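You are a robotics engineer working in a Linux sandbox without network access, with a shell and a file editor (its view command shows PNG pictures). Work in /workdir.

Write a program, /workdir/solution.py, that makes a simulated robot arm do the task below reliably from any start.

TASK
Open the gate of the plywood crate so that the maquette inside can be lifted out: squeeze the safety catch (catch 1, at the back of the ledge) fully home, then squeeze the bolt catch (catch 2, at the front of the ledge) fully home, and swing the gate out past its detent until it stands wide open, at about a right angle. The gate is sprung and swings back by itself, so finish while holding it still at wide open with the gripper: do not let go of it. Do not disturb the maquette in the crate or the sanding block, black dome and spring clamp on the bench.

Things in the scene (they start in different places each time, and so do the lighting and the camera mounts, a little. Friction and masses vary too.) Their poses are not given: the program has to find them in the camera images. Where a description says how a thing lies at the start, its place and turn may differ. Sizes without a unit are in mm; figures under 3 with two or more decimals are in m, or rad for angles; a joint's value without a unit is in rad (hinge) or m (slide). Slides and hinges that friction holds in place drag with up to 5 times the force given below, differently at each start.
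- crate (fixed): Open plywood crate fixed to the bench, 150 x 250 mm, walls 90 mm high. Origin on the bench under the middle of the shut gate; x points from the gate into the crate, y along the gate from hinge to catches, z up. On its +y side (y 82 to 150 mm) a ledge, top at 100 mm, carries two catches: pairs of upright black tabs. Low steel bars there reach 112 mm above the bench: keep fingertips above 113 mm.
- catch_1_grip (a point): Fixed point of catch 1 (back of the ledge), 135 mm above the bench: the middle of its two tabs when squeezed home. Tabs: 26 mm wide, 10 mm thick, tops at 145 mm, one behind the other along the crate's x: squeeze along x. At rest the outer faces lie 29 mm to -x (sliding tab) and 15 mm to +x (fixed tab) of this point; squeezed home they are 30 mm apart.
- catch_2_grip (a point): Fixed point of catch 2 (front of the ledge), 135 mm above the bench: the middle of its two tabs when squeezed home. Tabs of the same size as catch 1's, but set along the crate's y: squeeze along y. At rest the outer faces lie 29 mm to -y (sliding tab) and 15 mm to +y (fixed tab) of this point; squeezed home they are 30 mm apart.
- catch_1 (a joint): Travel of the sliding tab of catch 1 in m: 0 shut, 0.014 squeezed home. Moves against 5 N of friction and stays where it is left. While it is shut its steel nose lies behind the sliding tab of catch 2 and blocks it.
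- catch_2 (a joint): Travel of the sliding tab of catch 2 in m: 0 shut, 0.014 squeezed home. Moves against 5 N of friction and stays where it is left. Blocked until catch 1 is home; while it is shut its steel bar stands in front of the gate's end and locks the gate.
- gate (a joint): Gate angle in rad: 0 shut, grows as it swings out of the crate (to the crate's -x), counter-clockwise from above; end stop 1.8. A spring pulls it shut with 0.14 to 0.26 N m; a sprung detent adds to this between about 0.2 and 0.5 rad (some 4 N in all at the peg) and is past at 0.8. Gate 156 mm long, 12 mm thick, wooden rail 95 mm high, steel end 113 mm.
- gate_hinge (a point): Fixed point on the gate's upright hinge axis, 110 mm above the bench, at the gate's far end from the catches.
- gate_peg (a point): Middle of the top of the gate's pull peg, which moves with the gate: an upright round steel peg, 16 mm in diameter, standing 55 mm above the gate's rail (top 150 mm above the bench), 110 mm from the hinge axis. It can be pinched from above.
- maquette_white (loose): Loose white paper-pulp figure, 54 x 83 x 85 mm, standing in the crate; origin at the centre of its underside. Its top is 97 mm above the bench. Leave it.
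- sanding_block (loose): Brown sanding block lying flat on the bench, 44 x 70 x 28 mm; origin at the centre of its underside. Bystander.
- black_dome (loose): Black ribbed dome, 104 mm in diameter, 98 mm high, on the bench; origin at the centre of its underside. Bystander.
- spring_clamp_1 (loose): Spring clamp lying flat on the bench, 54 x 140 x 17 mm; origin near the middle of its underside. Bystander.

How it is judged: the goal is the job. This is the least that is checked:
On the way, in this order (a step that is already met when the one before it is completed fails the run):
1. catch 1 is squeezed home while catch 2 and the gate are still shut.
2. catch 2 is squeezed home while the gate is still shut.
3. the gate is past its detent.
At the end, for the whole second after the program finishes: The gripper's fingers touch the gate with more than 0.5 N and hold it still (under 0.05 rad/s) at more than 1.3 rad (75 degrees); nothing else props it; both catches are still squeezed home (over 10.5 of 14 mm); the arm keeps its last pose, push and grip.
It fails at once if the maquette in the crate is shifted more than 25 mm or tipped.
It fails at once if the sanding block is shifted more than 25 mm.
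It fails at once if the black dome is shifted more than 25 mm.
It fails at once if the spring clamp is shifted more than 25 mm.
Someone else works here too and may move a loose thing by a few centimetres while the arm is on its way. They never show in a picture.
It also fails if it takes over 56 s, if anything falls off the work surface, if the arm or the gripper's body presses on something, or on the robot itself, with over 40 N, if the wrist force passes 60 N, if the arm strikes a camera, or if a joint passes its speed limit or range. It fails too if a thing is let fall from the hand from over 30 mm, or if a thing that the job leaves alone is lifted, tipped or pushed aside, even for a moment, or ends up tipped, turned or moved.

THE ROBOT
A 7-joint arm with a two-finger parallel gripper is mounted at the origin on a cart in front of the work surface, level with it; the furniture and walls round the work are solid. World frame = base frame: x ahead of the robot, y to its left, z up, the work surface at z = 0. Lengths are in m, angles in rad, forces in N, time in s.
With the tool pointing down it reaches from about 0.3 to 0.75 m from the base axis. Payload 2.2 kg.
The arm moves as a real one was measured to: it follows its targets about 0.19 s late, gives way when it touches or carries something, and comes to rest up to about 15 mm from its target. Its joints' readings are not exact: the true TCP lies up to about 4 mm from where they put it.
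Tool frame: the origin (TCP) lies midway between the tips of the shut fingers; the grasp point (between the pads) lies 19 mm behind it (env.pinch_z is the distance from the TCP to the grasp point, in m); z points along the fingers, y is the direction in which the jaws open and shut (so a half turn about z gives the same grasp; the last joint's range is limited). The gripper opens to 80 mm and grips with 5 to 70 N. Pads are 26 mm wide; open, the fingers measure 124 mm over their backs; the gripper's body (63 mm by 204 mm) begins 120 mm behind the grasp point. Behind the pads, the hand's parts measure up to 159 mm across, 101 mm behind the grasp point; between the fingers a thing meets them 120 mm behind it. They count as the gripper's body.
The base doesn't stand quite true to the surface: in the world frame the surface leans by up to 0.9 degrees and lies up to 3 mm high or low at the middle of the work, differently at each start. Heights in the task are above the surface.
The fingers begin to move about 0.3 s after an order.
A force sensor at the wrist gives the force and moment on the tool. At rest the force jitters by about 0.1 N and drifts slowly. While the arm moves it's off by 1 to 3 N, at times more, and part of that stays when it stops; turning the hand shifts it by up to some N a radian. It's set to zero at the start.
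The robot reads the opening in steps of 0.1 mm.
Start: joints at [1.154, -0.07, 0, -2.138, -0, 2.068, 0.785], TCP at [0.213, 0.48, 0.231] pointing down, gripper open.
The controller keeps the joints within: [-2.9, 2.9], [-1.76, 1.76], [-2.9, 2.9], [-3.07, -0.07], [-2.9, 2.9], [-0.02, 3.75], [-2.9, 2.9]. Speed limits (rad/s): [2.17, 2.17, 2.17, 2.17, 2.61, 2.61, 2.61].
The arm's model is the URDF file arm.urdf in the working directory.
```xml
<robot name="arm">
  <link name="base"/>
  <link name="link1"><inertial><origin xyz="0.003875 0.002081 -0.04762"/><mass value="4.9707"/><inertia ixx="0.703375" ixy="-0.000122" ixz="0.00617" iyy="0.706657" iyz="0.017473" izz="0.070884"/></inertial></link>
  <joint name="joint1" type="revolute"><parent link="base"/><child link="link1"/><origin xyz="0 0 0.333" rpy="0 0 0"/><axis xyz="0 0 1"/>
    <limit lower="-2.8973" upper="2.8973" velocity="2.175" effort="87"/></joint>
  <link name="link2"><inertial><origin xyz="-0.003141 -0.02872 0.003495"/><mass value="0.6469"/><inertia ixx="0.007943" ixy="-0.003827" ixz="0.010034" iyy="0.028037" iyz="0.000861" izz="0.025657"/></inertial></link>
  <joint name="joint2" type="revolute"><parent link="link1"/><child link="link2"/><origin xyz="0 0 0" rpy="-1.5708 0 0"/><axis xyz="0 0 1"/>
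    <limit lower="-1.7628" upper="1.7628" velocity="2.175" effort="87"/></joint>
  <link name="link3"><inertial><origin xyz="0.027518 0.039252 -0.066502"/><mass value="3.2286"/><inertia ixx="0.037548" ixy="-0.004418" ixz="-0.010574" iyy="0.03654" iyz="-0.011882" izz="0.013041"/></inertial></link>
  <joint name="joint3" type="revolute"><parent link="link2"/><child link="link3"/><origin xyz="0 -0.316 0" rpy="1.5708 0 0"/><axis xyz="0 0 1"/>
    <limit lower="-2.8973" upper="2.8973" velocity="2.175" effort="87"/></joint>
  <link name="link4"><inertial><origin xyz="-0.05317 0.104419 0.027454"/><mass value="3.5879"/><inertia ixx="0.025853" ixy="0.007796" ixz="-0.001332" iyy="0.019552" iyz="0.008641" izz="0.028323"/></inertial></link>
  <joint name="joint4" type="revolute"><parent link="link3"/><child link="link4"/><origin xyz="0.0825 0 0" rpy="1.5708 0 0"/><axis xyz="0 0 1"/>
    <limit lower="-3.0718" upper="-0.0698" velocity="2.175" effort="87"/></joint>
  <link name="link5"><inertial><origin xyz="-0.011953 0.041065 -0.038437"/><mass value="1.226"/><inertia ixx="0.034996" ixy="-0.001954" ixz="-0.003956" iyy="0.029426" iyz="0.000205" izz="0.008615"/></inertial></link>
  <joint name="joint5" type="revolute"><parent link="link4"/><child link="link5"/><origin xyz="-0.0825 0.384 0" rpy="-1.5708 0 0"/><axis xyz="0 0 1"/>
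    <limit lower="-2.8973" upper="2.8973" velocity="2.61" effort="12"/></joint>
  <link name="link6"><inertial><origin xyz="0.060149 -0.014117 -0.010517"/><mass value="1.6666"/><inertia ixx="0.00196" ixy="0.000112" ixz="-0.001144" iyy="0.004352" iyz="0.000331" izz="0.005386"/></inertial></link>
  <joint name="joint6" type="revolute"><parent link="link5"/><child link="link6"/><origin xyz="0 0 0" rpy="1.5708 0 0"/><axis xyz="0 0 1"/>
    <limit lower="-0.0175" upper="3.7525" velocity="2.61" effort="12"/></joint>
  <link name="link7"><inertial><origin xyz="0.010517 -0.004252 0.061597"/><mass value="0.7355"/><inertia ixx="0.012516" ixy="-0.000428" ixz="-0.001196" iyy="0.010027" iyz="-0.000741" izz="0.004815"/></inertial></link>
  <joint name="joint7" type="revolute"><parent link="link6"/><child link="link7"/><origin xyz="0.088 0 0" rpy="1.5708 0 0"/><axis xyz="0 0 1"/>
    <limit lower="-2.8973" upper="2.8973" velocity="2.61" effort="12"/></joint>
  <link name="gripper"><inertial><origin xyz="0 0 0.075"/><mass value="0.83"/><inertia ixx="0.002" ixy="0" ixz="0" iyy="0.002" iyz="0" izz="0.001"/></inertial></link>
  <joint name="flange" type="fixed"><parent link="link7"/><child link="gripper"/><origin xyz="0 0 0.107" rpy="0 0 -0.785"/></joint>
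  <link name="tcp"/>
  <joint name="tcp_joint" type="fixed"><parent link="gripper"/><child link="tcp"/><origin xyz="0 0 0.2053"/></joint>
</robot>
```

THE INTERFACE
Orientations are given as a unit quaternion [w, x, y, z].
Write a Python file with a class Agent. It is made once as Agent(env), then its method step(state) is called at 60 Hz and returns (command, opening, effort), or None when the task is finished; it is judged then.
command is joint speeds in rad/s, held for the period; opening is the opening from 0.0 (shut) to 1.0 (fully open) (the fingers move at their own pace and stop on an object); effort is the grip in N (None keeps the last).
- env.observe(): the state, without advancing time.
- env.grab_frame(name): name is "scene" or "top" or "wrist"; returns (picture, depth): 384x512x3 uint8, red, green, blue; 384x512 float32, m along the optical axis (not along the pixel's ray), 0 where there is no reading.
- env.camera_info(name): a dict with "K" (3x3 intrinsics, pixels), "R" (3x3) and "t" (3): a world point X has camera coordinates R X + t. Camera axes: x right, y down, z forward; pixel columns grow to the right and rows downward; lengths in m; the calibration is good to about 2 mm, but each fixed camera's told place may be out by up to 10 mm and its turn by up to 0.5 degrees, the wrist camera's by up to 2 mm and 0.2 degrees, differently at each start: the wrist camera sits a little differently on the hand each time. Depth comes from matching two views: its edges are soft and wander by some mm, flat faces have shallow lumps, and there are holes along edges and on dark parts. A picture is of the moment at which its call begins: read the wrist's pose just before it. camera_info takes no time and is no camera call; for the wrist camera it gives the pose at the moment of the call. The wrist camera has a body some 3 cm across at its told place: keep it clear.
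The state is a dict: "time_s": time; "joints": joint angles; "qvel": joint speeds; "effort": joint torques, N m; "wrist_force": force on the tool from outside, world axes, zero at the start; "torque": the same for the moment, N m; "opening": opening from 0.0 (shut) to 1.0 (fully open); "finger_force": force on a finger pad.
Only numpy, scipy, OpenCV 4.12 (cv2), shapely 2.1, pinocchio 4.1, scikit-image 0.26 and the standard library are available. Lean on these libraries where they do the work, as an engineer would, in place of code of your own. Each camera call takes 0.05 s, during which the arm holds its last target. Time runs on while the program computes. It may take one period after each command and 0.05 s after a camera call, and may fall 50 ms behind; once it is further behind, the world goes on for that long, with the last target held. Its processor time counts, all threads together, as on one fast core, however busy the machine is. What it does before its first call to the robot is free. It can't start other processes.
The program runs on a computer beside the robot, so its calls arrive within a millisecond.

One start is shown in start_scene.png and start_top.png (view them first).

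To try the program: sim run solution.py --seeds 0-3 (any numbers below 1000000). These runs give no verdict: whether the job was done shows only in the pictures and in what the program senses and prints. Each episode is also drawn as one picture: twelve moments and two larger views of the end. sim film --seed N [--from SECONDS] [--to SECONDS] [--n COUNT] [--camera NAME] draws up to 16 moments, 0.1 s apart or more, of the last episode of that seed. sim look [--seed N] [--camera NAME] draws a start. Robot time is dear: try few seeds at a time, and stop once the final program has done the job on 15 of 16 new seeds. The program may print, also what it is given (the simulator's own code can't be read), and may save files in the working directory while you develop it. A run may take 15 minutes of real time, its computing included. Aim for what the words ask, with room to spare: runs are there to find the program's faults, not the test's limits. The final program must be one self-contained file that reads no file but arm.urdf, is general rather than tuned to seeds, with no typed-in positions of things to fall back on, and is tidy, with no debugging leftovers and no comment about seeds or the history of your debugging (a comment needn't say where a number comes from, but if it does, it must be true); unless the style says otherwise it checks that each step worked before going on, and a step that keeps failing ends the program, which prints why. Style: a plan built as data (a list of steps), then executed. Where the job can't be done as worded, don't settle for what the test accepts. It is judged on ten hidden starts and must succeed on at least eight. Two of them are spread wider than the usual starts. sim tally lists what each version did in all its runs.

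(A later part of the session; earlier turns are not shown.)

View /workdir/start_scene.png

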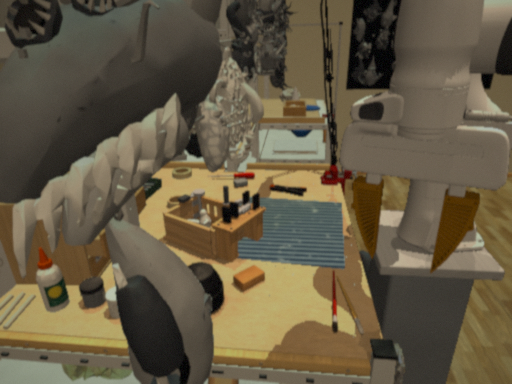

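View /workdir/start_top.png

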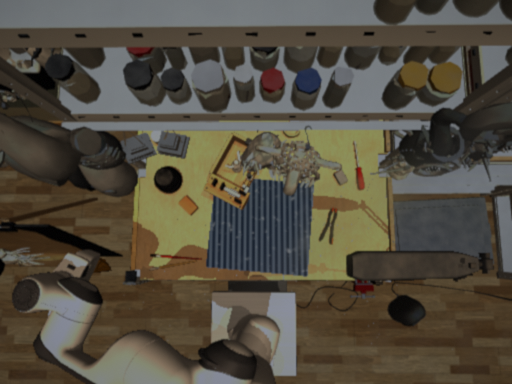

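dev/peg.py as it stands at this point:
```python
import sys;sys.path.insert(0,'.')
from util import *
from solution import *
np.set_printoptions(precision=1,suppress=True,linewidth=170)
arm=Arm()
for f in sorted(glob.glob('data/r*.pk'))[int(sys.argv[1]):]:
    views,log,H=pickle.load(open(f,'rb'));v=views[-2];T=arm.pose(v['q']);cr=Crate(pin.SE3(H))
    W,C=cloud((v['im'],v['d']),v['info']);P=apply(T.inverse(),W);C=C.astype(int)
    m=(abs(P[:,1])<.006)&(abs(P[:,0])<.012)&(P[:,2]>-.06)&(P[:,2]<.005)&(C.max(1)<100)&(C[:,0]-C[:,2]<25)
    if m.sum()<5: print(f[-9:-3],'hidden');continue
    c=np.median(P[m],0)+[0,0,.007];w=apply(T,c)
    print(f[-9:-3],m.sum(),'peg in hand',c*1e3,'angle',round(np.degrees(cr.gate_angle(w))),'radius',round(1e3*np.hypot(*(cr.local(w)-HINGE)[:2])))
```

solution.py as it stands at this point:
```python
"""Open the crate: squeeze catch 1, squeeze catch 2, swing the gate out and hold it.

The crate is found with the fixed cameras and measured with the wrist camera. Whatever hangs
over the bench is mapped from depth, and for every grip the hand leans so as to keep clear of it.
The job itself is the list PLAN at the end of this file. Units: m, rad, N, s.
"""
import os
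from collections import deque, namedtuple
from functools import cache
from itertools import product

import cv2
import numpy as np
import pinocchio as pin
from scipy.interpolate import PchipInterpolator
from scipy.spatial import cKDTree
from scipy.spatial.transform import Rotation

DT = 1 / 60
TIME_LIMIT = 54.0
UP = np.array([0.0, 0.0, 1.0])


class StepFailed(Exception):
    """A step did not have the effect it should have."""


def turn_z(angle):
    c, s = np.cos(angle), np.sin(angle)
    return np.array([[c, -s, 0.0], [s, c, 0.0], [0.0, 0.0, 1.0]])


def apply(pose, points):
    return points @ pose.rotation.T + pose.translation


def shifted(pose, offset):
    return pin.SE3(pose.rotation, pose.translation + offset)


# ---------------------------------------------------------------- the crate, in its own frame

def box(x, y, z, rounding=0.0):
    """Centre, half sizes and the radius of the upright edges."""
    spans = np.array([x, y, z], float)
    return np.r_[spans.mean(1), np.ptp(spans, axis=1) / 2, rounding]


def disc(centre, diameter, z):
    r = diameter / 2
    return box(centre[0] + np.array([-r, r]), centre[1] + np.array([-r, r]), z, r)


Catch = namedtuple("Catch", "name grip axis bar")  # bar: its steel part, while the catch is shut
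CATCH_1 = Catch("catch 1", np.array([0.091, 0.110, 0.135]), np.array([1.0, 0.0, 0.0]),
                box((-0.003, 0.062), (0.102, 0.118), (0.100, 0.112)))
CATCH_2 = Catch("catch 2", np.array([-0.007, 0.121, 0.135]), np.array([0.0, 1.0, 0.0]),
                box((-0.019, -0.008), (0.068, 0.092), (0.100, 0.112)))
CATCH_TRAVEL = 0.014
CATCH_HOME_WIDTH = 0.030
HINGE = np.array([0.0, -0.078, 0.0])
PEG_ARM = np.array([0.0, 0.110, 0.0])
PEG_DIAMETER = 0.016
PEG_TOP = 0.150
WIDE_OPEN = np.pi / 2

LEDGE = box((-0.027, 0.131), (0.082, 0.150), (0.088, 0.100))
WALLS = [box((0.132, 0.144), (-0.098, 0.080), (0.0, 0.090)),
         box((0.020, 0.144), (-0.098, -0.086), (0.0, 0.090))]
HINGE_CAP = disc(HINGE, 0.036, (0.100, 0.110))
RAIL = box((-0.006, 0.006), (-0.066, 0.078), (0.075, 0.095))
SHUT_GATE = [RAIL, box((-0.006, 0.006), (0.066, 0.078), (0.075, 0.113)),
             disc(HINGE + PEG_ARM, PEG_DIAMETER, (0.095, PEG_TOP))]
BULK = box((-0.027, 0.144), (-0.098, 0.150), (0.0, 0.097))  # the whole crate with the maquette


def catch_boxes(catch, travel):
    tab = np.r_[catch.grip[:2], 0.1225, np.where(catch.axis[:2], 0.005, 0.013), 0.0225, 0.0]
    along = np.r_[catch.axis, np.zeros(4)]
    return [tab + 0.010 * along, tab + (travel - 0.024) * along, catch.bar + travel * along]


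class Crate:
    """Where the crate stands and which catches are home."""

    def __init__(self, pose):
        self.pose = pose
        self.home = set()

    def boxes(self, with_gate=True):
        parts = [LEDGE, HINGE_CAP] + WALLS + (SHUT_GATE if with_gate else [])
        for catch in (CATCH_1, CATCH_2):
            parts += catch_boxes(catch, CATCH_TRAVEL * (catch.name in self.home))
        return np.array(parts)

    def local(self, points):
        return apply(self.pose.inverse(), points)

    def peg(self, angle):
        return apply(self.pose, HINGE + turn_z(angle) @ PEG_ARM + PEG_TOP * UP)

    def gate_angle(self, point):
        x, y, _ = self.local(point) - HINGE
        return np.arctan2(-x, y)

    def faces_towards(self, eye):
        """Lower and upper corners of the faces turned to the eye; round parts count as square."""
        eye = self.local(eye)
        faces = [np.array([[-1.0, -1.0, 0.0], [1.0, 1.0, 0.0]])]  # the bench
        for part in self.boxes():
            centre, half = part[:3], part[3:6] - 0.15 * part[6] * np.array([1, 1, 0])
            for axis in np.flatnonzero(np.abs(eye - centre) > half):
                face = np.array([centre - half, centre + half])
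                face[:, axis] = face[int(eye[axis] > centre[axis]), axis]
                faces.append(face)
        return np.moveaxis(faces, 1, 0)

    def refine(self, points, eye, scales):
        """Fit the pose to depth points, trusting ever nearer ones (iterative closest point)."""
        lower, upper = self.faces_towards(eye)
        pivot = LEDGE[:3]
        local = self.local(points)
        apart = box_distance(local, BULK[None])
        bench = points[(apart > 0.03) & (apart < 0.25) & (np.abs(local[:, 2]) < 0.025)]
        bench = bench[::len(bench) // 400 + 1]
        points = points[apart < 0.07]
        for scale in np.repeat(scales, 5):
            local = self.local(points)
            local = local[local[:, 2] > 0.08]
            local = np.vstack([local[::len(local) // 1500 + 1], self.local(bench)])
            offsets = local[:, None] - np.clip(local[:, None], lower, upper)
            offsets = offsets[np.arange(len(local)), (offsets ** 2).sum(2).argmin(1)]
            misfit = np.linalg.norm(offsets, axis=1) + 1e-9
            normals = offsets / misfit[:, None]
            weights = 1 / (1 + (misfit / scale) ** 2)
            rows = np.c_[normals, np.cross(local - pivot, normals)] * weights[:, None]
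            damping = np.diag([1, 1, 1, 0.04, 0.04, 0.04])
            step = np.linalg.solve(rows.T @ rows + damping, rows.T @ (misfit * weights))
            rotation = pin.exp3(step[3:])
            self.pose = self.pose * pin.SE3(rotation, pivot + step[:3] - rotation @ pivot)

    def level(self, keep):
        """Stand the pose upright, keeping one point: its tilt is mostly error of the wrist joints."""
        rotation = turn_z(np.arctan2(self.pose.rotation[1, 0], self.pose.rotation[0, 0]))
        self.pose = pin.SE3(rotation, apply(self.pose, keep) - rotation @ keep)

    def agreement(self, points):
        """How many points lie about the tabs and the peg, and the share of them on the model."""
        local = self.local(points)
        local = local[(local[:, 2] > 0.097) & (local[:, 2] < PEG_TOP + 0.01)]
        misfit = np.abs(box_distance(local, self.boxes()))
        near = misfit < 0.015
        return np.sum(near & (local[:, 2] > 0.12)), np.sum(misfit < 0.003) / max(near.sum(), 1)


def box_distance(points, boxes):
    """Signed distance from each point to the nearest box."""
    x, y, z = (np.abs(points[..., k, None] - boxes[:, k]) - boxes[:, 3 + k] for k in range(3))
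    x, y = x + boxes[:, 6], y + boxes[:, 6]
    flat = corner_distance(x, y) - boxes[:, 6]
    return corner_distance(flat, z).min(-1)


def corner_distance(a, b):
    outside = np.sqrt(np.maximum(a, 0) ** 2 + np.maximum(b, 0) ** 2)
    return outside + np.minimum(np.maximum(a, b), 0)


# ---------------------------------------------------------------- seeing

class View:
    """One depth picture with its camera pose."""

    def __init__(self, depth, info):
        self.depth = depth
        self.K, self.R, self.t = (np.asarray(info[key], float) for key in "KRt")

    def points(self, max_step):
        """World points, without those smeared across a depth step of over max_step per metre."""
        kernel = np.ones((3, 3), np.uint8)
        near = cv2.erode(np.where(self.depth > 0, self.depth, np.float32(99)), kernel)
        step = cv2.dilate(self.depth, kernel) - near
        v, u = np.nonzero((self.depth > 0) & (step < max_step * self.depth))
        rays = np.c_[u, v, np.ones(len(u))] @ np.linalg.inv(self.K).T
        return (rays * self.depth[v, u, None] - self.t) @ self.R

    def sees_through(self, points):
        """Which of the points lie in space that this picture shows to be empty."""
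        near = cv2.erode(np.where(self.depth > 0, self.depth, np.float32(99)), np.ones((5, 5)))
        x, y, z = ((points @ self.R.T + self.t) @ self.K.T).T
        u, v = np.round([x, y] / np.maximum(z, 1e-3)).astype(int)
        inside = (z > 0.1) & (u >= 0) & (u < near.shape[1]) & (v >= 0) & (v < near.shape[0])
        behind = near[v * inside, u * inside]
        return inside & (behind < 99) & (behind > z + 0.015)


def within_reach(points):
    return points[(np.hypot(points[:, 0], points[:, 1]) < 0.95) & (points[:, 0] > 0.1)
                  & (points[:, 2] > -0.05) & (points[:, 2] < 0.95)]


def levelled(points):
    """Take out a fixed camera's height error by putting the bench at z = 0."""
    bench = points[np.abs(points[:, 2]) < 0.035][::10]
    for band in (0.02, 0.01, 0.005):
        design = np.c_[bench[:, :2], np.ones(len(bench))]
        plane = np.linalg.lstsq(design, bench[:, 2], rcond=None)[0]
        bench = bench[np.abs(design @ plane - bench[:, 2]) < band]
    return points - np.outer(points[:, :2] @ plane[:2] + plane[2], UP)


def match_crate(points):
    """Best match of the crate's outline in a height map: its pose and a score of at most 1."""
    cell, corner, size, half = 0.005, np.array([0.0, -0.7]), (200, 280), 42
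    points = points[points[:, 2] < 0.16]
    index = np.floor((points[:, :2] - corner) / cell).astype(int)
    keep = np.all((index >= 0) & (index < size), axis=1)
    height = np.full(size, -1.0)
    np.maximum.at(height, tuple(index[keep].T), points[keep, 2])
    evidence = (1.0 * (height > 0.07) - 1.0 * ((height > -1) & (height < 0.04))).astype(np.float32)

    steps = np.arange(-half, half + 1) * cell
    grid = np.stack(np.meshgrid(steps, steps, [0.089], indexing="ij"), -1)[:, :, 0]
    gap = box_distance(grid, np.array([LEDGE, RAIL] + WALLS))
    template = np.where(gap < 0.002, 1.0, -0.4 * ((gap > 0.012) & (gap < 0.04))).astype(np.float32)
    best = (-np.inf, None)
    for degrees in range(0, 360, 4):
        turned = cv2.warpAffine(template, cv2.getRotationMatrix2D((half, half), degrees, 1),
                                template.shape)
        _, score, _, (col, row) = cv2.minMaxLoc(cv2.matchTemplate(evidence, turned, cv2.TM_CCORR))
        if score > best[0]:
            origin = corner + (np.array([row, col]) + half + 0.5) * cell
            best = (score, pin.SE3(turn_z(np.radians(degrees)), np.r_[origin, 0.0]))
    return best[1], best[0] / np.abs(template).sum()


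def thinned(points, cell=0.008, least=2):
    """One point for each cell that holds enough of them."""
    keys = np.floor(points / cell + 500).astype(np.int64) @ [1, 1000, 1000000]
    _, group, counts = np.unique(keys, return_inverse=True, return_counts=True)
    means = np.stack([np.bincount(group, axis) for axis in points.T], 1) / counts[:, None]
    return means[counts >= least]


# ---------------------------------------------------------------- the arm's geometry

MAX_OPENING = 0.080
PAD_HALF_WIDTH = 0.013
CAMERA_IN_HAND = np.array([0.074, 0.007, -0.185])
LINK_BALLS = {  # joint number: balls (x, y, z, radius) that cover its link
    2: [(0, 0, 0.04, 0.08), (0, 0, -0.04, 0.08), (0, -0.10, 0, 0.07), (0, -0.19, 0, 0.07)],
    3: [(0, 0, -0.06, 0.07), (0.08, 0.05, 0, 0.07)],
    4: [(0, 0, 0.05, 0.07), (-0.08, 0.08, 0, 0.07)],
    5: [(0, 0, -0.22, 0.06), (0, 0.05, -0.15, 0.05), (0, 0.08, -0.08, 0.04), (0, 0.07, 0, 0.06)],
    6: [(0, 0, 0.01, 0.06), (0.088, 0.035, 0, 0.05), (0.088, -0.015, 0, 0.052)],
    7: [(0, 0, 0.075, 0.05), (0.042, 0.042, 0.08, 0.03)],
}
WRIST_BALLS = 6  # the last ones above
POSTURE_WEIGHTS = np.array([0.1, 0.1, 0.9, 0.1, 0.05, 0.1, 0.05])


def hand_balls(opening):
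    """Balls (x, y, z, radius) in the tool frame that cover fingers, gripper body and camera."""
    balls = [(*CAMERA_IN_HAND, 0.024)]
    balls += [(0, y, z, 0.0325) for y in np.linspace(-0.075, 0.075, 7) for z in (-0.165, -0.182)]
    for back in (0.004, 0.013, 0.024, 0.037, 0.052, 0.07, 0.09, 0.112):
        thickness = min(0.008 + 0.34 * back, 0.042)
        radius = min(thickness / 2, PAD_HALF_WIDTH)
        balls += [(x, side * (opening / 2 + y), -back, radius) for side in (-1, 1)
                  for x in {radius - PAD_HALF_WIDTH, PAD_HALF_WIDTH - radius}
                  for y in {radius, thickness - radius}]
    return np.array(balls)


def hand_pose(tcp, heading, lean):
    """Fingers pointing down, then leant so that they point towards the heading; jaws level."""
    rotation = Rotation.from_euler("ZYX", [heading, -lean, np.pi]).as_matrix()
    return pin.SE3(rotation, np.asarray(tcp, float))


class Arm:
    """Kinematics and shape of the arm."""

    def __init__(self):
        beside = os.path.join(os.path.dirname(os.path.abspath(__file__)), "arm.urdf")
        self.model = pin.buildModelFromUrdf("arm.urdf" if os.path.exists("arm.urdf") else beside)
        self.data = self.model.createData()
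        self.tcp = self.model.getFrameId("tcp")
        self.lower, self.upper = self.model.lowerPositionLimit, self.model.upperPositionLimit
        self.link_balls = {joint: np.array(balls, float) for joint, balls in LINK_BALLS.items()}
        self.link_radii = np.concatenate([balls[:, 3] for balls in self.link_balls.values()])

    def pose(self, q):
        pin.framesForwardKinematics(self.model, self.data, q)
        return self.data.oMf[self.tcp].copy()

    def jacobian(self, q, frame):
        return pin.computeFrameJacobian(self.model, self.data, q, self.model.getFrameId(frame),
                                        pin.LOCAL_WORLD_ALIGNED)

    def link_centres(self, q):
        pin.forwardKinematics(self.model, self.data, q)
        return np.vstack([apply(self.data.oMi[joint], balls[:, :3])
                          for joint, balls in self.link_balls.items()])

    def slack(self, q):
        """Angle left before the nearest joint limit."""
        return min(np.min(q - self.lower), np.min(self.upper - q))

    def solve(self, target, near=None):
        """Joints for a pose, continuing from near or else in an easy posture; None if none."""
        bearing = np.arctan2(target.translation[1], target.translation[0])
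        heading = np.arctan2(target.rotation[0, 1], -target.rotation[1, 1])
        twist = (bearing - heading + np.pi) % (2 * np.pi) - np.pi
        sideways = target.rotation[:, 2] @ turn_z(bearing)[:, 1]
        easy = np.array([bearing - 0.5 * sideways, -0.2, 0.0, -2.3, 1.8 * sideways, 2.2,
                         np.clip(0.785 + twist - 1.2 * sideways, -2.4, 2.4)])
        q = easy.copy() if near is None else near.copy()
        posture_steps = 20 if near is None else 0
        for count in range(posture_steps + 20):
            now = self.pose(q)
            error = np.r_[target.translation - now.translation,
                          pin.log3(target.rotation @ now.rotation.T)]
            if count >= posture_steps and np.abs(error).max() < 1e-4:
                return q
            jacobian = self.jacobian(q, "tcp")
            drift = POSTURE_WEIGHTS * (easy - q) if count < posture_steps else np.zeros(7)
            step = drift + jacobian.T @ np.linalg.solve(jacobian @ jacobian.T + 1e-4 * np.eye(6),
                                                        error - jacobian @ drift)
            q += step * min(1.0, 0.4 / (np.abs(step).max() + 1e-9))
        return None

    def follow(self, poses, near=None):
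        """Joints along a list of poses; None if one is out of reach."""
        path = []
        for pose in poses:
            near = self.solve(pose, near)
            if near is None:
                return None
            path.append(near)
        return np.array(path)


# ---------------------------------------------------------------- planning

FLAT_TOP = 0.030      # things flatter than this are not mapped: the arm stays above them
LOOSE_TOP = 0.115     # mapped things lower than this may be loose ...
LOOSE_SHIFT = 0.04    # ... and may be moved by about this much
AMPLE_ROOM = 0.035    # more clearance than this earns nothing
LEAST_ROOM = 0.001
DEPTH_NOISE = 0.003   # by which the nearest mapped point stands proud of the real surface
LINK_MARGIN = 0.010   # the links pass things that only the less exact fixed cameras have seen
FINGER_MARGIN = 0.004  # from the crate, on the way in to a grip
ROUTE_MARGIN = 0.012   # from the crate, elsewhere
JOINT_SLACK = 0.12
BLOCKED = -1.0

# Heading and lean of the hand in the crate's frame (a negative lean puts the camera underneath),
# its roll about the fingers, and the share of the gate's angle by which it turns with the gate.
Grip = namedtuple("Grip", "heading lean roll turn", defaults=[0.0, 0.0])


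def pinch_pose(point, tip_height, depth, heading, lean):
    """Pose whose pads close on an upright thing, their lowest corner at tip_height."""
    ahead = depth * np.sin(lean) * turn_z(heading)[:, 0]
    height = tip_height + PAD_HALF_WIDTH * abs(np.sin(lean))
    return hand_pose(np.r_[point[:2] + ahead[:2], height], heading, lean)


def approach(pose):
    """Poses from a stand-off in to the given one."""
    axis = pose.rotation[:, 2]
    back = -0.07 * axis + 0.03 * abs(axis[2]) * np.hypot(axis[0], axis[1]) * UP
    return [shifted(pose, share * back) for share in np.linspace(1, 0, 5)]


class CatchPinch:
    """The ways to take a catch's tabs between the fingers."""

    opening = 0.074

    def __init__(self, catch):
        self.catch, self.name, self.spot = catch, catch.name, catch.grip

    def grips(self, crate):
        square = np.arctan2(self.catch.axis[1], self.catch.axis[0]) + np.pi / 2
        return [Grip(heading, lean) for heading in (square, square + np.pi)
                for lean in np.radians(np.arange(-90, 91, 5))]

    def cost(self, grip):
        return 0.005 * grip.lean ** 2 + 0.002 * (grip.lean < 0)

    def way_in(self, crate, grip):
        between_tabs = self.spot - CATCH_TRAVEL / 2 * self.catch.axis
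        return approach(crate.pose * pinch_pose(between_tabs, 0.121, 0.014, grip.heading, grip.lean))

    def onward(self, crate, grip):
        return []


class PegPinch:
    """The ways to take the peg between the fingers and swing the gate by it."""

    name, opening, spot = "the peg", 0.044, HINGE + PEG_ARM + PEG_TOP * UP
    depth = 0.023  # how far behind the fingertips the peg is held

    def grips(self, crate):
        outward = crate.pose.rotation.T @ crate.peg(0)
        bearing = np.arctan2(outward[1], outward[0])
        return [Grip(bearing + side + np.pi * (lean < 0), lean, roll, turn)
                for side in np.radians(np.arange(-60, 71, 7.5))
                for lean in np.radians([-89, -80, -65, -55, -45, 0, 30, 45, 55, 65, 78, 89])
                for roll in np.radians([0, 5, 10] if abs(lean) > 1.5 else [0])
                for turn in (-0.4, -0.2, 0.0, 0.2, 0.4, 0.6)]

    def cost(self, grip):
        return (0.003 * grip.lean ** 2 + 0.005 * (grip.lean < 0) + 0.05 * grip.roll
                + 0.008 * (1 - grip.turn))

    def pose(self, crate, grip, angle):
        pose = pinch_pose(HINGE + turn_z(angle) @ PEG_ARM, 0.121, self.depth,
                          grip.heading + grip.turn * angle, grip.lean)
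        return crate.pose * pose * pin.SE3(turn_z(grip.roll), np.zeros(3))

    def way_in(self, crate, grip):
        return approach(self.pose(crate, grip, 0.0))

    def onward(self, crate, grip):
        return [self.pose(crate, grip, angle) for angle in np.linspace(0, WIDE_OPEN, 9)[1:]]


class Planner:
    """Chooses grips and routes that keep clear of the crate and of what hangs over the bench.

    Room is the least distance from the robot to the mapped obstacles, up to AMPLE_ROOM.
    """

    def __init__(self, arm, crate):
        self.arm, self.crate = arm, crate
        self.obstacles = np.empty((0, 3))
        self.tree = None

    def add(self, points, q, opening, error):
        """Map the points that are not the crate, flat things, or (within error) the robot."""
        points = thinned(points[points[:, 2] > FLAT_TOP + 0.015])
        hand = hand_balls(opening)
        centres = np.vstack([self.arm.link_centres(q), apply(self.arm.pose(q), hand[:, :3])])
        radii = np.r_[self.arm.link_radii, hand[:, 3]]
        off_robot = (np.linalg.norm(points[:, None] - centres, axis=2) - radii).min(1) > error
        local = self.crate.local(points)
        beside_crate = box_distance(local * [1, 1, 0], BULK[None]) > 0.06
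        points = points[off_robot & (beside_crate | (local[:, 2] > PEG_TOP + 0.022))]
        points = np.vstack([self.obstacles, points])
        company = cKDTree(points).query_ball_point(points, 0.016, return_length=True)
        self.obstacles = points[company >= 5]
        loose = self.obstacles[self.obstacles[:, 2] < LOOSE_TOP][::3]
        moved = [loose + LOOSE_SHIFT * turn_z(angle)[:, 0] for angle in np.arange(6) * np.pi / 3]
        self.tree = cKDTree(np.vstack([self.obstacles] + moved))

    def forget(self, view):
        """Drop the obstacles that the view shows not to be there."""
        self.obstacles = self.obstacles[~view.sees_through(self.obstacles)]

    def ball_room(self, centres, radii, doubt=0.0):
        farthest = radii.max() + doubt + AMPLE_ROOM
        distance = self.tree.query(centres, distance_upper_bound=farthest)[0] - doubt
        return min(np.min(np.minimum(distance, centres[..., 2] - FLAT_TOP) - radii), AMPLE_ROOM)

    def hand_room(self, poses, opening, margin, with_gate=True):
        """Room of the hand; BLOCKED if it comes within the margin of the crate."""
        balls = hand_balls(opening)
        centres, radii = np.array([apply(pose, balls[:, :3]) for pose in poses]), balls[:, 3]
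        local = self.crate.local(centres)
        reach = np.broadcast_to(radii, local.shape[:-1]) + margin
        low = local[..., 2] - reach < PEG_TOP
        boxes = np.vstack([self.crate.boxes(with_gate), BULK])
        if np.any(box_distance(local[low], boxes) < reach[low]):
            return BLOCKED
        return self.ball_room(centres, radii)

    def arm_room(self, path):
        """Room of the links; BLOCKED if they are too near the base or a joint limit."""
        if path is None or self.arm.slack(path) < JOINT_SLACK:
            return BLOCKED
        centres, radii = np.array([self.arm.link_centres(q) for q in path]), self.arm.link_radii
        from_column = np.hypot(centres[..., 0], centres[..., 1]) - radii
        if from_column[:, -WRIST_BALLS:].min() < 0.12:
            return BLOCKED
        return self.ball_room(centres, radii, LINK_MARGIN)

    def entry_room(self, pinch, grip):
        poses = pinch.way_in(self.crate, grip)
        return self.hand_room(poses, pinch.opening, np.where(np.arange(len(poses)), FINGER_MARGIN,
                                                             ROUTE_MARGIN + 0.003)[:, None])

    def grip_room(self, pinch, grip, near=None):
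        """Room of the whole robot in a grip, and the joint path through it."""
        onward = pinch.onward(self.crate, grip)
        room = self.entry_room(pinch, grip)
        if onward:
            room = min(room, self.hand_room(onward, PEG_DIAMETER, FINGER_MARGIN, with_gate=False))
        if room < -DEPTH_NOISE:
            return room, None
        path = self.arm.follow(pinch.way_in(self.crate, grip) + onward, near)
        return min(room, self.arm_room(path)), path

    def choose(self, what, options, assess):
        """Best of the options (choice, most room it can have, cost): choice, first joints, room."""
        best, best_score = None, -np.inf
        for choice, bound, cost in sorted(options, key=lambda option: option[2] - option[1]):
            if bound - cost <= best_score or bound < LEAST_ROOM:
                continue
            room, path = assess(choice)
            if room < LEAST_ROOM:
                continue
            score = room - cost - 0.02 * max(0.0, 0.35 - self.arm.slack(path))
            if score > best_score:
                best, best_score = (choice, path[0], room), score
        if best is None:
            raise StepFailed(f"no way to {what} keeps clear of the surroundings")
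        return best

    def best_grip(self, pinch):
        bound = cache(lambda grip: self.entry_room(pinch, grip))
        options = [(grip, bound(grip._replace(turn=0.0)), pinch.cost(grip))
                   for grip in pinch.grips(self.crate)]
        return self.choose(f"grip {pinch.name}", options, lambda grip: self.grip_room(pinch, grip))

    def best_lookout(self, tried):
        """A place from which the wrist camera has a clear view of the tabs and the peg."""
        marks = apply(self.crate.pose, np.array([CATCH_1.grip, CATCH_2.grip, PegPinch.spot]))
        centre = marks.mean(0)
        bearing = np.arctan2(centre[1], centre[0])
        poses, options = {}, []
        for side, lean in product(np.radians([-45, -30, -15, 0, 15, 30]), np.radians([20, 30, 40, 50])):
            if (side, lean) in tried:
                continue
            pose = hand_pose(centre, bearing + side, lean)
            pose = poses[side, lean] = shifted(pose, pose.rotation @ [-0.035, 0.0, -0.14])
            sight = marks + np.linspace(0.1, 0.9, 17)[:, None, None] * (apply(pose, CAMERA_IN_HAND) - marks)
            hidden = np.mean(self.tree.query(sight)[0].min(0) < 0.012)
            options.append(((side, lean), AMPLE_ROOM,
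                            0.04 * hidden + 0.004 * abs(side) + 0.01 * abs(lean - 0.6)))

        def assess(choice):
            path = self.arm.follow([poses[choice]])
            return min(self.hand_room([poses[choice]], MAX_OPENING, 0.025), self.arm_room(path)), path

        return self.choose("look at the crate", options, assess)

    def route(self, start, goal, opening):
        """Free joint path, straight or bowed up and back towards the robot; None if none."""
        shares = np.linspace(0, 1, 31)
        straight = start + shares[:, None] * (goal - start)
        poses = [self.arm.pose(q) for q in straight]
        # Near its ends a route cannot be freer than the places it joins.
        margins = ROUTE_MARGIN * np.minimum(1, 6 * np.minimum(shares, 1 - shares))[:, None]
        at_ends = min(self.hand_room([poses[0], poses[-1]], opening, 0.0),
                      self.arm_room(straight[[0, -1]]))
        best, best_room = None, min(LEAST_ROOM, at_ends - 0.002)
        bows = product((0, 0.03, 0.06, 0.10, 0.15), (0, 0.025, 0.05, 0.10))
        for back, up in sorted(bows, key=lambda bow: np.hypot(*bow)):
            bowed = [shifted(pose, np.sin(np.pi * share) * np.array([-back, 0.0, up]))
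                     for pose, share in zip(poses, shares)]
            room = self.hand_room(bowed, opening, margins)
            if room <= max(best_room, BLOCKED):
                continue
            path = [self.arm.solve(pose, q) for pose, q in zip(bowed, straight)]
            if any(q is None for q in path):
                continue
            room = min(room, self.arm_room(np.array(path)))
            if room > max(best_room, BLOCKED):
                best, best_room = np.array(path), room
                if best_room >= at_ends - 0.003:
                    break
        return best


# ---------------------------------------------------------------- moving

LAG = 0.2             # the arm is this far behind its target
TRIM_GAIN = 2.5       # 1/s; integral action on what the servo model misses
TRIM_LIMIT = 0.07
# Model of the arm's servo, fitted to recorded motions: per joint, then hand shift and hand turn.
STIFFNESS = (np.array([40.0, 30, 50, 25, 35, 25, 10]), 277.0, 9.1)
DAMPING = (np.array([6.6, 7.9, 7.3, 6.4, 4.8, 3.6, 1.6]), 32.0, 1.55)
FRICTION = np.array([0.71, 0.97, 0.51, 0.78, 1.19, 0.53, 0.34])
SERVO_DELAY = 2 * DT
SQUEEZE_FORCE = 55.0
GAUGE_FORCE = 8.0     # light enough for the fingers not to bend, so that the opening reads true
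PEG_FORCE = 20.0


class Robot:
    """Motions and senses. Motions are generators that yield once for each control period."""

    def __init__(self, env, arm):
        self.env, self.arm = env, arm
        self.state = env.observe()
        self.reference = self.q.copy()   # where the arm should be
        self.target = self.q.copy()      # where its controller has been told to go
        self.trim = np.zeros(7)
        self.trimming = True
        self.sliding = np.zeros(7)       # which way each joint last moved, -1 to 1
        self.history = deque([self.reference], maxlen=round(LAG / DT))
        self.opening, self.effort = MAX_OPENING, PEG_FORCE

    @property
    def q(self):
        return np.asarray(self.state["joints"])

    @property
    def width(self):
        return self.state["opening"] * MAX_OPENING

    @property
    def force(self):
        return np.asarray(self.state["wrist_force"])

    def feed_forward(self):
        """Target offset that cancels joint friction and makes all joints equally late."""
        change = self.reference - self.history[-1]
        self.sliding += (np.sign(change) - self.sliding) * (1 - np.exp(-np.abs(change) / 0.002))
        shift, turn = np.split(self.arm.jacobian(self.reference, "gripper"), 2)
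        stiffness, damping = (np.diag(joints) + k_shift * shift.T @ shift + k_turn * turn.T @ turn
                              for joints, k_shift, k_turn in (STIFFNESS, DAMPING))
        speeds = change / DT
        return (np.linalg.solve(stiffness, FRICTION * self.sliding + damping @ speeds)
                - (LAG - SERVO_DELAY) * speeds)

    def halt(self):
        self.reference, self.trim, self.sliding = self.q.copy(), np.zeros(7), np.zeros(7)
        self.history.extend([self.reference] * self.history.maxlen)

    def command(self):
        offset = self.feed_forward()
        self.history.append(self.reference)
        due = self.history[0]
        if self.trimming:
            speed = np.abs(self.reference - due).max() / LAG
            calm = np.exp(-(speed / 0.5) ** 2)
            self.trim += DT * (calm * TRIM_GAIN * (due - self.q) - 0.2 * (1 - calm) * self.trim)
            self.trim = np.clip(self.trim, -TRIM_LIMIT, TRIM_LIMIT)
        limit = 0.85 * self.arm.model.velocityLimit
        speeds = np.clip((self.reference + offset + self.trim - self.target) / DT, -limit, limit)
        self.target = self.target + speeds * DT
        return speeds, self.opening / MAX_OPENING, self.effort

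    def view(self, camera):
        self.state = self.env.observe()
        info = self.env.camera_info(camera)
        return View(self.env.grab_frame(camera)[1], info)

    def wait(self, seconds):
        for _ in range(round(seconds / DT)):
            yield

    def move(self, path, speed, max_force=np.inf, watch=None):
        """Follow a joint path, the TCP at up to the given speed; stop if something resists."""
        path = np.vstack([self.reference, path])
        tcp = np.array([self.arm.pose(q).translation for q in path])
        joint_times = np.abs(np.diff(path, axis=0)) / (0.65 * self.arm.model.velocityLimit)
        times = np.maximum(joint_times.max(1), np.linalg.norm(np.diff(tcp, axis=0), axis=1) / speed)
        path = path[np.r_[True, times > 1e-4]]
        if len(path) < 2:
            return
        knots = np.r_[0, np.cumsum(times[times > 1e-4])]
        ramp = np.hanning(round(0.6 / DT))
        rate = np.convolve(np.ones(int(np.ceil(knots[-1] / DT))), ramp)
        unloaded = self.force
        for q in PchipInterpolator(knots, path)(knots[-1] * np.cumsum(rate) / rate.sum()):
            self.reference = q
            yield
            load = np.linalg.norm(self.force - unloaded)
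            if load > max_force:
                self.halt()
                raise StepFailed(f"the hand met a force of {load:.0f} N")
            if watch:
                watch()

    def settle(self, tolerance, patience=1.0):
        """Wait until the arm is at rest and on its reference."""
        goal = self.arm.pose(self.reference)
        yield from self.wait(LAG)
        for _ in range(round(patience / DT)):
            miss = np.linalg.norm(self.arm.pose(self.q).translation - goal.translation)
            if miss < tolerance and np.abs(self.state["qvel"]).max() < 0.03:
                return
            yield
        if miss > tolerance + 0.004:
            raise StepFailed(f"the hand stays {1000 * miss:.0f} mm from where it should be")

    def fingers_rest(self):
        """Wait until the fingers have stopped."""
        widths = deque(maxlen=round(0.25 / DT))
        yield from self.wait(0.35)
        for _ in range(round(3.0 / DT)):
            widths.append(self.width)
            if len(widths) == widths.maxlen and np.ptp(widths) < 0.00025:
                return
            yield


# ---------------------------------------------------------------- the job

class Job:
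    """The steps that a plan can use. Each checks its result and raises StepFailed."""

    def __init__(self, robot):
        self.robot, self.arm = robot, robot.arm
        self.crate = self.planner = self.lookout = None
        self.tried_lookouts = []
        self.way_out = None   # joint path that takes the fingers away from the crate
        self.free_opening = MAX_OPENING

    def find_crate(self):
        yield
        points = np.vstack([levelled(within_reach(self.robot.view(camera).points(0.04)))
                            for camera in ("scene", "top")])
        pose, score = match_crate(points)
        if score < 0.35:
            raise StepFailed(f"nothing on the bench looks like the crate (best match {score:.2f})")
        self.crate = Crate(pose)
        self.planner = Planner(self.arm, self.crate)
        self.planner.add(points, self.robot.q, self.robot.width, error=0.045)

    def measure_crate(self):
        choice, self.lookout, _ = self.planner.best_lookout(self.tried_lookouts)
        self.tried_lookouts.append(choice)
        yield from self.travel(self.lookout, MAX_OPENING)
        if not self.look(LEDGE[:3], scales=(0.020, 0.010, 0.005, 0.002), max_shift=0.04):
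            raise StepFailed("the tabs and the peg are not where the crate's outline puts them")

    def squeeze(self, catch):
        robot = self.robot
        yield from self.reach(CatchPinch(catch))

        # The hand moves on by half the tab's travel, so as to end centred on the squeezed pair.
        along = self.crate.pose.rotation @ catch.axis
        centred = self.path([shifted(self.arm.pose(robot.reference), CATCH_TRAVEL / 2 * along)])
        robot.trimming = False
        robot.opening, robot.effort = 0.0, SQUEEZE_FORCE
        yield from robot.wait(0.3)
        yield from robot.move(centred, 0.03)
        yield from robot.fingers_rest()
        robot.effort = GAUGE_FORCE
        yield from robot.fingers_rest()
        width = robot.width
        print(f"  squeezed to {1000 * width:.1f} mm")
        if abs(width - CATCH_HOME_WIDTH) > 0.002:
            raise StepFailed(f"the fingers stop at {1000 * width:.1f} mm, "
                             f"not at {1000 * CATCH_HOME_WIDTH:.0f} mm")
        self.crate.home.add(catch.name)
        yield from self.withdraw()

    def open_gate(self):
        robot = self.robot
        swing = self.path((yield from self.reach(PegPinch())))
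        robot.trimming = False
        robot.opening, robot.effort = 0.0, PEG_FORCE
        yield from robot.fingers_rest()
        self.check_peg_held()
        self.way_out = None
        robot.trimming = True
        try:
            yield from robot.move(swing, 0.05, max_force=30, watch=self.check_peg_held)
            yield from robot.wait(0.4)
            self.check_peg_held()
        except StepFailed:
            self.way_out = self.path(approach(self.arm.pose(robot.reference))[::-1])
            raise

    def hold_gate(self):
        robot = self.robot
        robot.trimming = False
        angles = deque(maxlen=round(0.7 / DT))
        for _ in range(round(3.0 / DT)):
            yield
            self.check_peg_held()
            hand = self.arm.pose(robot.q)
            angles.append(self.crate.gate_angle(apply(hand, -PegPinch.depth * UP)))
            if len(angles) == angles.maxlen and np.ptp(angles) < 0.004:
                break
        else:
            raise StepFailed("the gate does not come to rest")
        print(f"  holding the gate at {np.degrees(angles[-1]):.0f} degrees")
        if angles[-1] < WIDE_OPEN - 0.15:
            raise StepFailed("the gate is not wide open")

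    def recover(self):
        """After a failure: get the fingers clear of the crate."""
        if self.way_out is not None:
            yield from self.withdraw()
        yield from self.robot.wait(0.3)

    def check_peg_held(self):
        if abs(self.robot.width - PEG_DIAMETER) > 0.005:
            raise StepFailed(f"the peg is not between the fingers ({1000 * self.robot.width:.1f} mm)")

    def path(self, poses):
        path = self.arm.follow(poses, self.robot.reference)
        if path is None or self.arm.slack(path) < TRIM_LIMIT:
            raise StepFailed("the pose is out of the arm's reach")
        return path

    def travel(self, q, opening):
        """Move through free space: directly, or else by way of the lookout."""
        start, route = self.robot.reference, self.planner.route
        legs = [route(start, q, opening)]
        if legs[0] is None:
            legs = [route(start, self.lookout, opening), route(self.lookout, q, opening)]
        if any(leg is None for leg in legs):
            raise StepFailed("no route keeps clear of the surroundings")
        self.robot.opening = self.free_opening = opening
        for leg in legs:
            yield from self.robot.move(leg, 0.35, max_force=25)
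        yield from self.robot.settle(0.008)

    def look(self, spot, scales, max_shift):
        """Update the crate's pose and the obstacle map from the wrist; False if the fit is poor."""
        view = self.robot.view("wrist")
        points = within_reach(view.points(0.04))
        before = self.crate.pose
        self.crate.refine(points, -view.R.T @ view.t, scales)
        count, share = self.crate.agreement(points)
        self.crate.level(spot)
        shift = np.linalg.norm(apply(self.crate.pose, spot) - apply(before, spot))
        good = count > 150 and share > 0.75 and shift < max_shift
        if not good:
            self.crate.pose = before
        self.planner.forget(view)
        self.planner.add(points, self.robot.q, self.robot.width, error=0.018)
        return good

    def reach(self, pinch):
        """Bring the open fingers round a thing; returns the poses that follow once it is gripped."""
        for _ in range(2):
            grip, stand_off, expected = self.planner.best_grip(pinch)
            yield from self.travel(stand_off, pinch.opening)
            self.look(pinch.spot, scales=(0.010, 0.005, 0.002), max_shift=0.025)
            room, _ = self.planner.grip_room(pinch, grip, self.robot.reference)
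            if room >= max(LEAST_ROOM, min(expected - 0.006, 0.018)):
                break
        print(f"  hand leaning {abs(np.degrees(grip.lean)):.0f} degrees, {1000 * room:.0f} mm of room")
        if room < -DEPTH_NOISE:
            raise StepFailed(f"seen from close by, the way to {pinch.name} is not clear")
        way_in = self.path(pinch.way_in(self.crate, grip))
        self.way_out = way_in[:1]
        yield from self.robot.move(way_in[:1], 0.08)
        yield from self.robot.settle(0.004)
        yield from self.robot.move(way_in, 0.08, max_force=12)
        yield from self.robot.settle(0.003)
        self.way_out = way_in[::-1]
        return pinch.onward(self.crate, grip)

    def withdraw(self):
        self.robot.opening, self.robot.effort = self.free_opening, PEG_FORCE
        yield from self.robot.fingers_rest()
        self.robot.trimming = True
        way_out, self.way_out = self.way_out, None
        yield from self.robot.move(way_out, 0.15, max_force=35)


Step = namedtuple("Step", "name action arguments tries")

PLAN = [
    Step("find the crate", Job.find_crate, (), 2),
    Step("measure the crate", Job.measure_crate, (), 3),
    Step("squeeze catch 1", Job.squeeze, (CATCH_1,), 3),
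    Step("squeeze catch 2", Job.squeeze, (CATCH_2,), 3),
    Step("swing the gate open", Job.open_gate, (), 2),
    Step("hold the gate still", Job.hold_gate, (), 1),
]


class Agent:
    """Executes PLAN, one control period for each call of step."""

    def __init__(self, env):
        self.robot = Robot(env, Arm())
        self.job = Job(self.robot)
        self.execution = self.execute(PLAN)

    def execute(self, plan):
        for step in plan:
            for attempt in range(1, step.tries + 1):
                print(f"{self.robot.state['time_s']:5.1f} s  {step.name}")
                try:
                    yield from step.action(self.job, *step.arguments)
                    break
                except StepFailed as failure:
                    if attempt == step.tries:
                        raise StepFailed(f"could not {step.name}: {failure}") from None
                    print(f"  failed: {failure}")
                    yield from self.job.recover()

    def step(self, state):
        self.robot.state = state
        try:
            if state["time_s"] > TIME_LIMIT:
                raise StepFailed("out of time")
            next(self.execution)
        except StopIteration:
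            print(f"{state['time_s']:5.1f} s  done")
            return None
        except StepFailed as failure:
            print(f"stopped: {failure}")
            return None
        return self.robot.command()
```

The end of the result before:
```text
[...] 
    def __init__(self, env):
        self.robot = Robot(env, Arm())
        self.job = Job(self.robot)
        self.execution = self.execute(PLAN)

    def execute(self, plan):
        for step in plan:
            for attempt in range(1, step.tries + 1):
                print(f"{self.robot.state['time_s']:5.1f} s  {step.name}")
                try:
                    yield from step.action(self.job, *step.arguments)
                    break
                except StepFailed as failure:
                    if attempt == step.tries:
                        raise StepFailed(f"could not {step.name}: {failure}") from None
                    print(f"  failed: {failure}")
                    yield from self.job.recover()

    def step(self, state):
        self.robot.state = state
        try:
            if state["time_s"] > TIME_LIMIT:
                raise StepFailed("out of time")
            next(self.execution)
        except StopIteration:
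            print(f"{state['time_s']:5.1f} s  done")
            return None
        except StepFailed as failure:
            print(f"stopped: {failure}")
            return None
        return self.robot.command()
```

```bash
cd /workdir; python - <<'E'
s=open('solution.py').read()
def rep(a,b,n=1):
    global s
    assert s.count(a)==n,a
    s=s.replace(a,b)
rep('''    def peg(self, angle):
        return apply(self.pose, HINGE + turn_z(angle) @ PEG_ARM + PEG_TOP * UP)

''','')
rep("crate.pose.rotation.T @ crate.peg(0)","crate.pose.rotation.T @ apply(crate.pose, self.spot)")
rep('''def points(self, max_step):
        """World points, without those smeared across a depth step of over max_step per metre."""''','''def points(self):
        """World points within the arm's reach, without those smeared across a step in depth."""''')
rep("step < max_step * self.depth","step < 0.04 * self.depth")
rep('''        return (rays * self.depth[v, u, None] - self.t) @ self.R
''','''        points = (rays * self.depth[v, u, None] - self.t) @ self.R
        x, y, z = points.T
        return points[(np.hypot(x, y) < 0.95) & (x > 0.1) & (z > -0.05) & (z < 0.95)]
''')
a=s.index("def within_reach");b=s.index("def levelled");s=s[:a]+s[b:]
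rep('''np.vstack([levelled(within_reach(self.robot.view(camera).points(0.04)))
                            for camera in ("scene", "top")])''','''np.vstack([levelled(self.robot.view(name).points()) for name in ("scene", "top")])''')
rep("within_reach(view.points(0.04))","view.points()")
rep('''def thinned(points, cell=0.008, least=2):
    """One point for each cell that holds enough of them."""''','''def thinned(points, cell=0.008):
    """One point for each cell that holds more than one."""''')
rep("counts >= least","counts > 1")
rep('''        points = points[off_robot & (beside_crate | (local[:, 2] > PEG_TOP + 0.022))]
        points = np.vstack([self.obstacles, points])
''','''        beside_tabs = box_distance(local, self.crate.boxes()) > 0.05
        above_crate = local[:, 2] > PEG_TOP + np.where(beside_tabs, 0.005, 0.022)
        points = np.vstack([self.obstacles, points[off_robot & (beside_crate | above_crate)]])
''')
rep("best, best_room = None, min(LEAST_ROOM, at_ends - 0.002)","best, best_room = None, np.clip(at_ends - 0.002, -2 * DEPTH_NOISE, LEAST_ROOM)")
rep("max(best_room, BLOCKED)","best_room",2)
rep("# Model of the arm's servo, fitted to recorded motions: per joint, then hand shift and hand turn.","# Model of the arm's servo: for each joint, then for the hand's shift and for its turn.")
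rep("# light enough for the fingers not to bend, so that the opening reads true","# bends the fingers by only about 1 mm, so that the opening can be trusted")
rep("if abs(width - CATCH_HOME_WIDTH) > 0.002:","if not -0.003 < width - CATCH_HOME_WIDTH < 0.0005:")
rep('''        for side, lean in product(np.radians([-45, -30, -15, 0, 15, 30]), np.radians([20, 30, 40, 50])):
''','''        sides, leans = np.radians([-45, -30, -15, 0, 15, 30]), np.radians([20, 30, 40, 50])
        for side, lean in product(sides, leans):
''')
rep('''            sight = marks + np.linspace(0.1, 0.9, 17)[:, None, None] * (apply(pose, CAMERA_IN_HAND) - marks)
''','''            eye = apply(pose, CAMERA_IN_HAND)
            sight = marks + np.linspace(0.1, 0.9, 17)[:, None, None] * (eye - marks)
''')
rep('''            return min(self.hand_room([poses[choice]], MAX_OPENING, 0.025), self.arm_room(path)), path
''','''            room = self.hand_room([poses[choice]], MAX_OPENING, 0.025)
            return min(room, self.arm_room(path)), path
''')
rep('''        return self.hand_room(poses, pinch.opening, np.where(np.arange(len(poses)), FINGER_MARGIN,
                                                             ROUTE_MARGIN + 0.003)[:, None])
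''','''        margins = np.full((len(poses), 1), FINGER_MARGIN)
        margins[0] = ROUTE_MARGIN + 0.003  # routes start and end at the stand-off
        return self.hand_room(poses, pinch.opening, margins)
''')
rep('''        if not good:
            self.crate.pose = before
''','''        if not good:
            print("  this view fits the crate poorly: keeping its earlier pose")
            self.crate.pose = before
''')
rep('''        print(f"  hand leaning {abs(np.degrees(grip.lean)):.0f} degrees, {1000 * room:.0f} mm of room")
        if room < -DEPTH_NOISE:
            raise StepFailed(f"seen from close by, the way to {pinch.name} is not clear")
''','''        if room < -DEPTH_NOISE:
            raise StepFailed(f"seen from close by, the way to {pinch.name} is not clear")
        print(f"  leaning {abs(np.degrees(grip.lean)):.0f} degrees, {1000 * room:.0f} mm of room")
''')
rep('''        swing = self.path((yield from self.reach(PegPinch())))
''','''        swing_poses = yield from self.reach(PegPinch())
        swing = self.path(swing_poses)
''')
rep('''        if abs(self.robot.width - PEG_DIAMETER) > 0.005:
            raise StepFailed(f"the peg is not between the fingers ({1000 * self.robot.width:.1f} mm)")''','''        width = self.robot.width
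        if abs(width - PEG_DIAMETER) > 0.006:
            raise StepFailed(f"the peg is not between the fingers ({1000 * width:.1f} mm)")''')
open('solution.py','w').write(s)
E
sed -i 's/within_reach(\(View([^()]*)\|V\).points(.04))/\1.points()/g; s/points(.04)/points()/g' dev/*.py; awk 'length>102' solution.py
cat solution.py dev/tail.py > dbg.py
cat dbg.py - > dbgA.py <<'E'
_g=PegPinch.grips;PegPinch.grips=lambda s,c:[g for g in _g(s,c) if g.roll>.15 and g.lean>0]
_c=CatchPinch.grips;CatchPinch.grips=lambda s,c:[g for g in _c(s,c) if abs(g.lean)<.6]
E
cat dbg.py - > dbgB.py <<'E'
_g=PegPinch.grips;PegPinch.grips=lambda s,c:[g for g in _g(s,c) if g.lean<-1.5]
E
cat dbg.py - > dbgC.py <<'E'
_g=PegPinch.grips;PegPinch.grips=lambda s,c:[g for g in _g(s,c) if -1.2<g.lean<0]
E
sim run dbgA.py --seeds 1 | grep -v drawn; sim run dbgB.py --seeds 13| grep -v drawn; sim run dbgC.py --seeds 12| grep -v drawn; python dev/audit.py -3; python dev/peg.py -3
```

View /workdir/m.png

```text
seed 1: ran (37.91 s, 0.56 s of it while the program computed)
  peaks (forces smoothed over 0.04 s; joint_speed as a share of its limit): {'wrist_N': 11.5, 'joint_speed': 0.65}
  printed:
      0.0 s  find the crate
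      0.1 s  measure the crate
        [-45.  30.] () 35
       fit 1274 0.98 shift [-9.7 -9.2  0.2] [ 0.3 -0.   2.2] pose [ 0.55  -0.012 -0.   ] 66.2
      2.5 s  squeeze catch 1
        [90.  0.] (0.0, 0.0) 35
       fit 1636 0.98 shift [-4.2 -4.1 -0.4] [ 0.3  0.9 -0.7] pose [ 0.55  -0.019  0.   ] 65.6
      leaning 0 degrees, 35 mm of room
      squeezed to 28.9 mm
     14.1 s  squeeze catch 2
        [360.   5.] (0.0, 0.0) 20
       fit 1887 0.98 shift [-4.1  2.2 -0.4] [0.7 1.2 0.4] pose [ 0.547 -0.021 -0.002] 66.0
      leaning 5 degrees, 23 mm of room
      squeezed to 28.9 mm
     24.7 s  swing the gate open
        [-22.  89.] (np.float64(0.17453292519943295), 0.2) 35
       fit 1932 0.98 shift [ 4.8  9.9 -2.3] [2.3 0.  1.7] pose [ 0.541 -0.007 -0.007] 67.7
      leaning 89 degrees, 22 mm of room
     35.8 s  hold the gate still
      holding the gate at 91 degrees
     36.5 s  done
    r1799219653029358600
1 run
seed 13: ran (38.28 s, 0.63 s of it while the program computed)
  peaks (forces smoothed over 0.04 s; joint_speed as a share of its limit): {'wrist_N': 13.89, 'joint_speed': 0.65}
  printed:
      0.0 s  find the crate
      0.1 s  measure the crate
        [ 0. 20.] () 35
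       fit 1058 0.99 shift [-12.7 -12.2   0.1] [0.5 0.4 1.2] pose [ 0.61  -0.019 -0.001] 49.2
      2.7 s  squeeze catch 1
        [270.  30.] (0.0, 0.0) 35
       fit 1409 0.98 shift [ 3.8  5.3 -0.4] [ 0.1 -0.2  0. ] pose [ 0.609 -0.012 -0.001] 49.3
      leaning 30 degrees, 35 mm of room
      squeezed to 28.9 mm
     13.1 s  squeeze catch 2
        [360.  80.] (0.0, 0.0) 34
       fit 1688 0.98 shift [-3.1  3.9 -4.4] [2.3 0.5 1.3] pose [ 0.603 -0.01  -0.009] 50.5
      leaning 80 degrees, 35 mm of room
      squeezed to 29.1 mm
     24.8 s  swing the gate open
        [168. -89.] (np.float64(0.0), 0.4) 5
       fit 1475 0.99 shift [1.  6.9 5. ] [2.3 0.  0.6] pose [ 0.602 -0.004 -0.003] 51.2
      leaning 89 degrees, 7 mm of room
     36.2 s  hold the gate still
      holding the gate at 88 degrees
     36.9 s  done
    r1799219693627949817
1 run
seed 12: ran (37.63 s, 0.93 s of it while the program computed)
  peaks (forces smoothed over 0.04 s; joint_speed as a share of its limit): {'wrist_N': 14.1, 'joint_speed': 0.65}
  printed:
      0.0 s  find the crate
      0.1 s  measure the crate
        [-15.  30.] () 35
       fit 1219 0.98 shift [-6.2 -3.4  0.2] [-0.4 -0.3  0.6] pose [0.613 0.091 0.001] 48.6
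      2.4 s  squeeze catch 1
        [ 90. -45.] (0.0, 0.0) 35
       fit 2066 0.98 shift [ 4.3 -0.4  1. ] [-1.3 -0.8  0. ] pose [0.618 0.094 0.003] 48.6
      leaning 45 degrees, 35 mm of room
      squeezed to 28.8 mm
     13.0 s  squeeze catch 2
        [360.  55.] (0.0, 0.0) 35
       fit 1521 0.98 shift [-8.3  1.3 -6.4] [0.5 0.8 0.5] pose [ 0.607  0.089 -0.005] 49.2
      leaning 55 degrees, 35 mm of room
      squeezed to 28.9 mm
     24.0 s  swing the gate open
        [ 82. -65.] (np.float64(0.0), 0.2) 32
       fit 6002 0.97 shift [ 8.  -1.2  5.4] [-1.3 -0.9 -0.1] pose [0.618 0.095 0.004] 49.0
      leaning 65 degrees, 25 mm of room
     35.5 s  hold the gate still
      holding the gate at 91 degrees
     36.2 s  done
    r1799219731485653189
1 run
358600 room -9 (18.4, np.int64(14)) target in hand [  0.9  -0.2 -14.4] [ -0.9   1.1 -13.3] [  0.9  -4.6 -19.3] endF [-8.  -8.2 -7.6] w 14.8 qv 0.003
949817 room 6 (32.8, np.int64(1)) target in hand [ -3.1   0.3 -11.9] [  0.3   1.4 -15.6] [ -1.5   5.3 -24.2] endF [-0.2  0.5 -5.1] w 13.3 qv 0.003
653189 room 15 (35.7, np.int64(37)) target in hand [  2.7   2.7 -12.3] [ -5.    1.2 -13.3] [  6.1  -0.9 -21.4] endF [-1.5  3.5 -1.2] w 13.1 qv 0.002
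358600 830 peg in hand [  0.3   0.  -18.5] angle 92 radius 113
949817 723 peg in hand [  0.3   0.6 -18.3] angle 87 radius 114
653189 695 peg in hand [  3.6  -0.  -18. ] angle 92 radius 112
```

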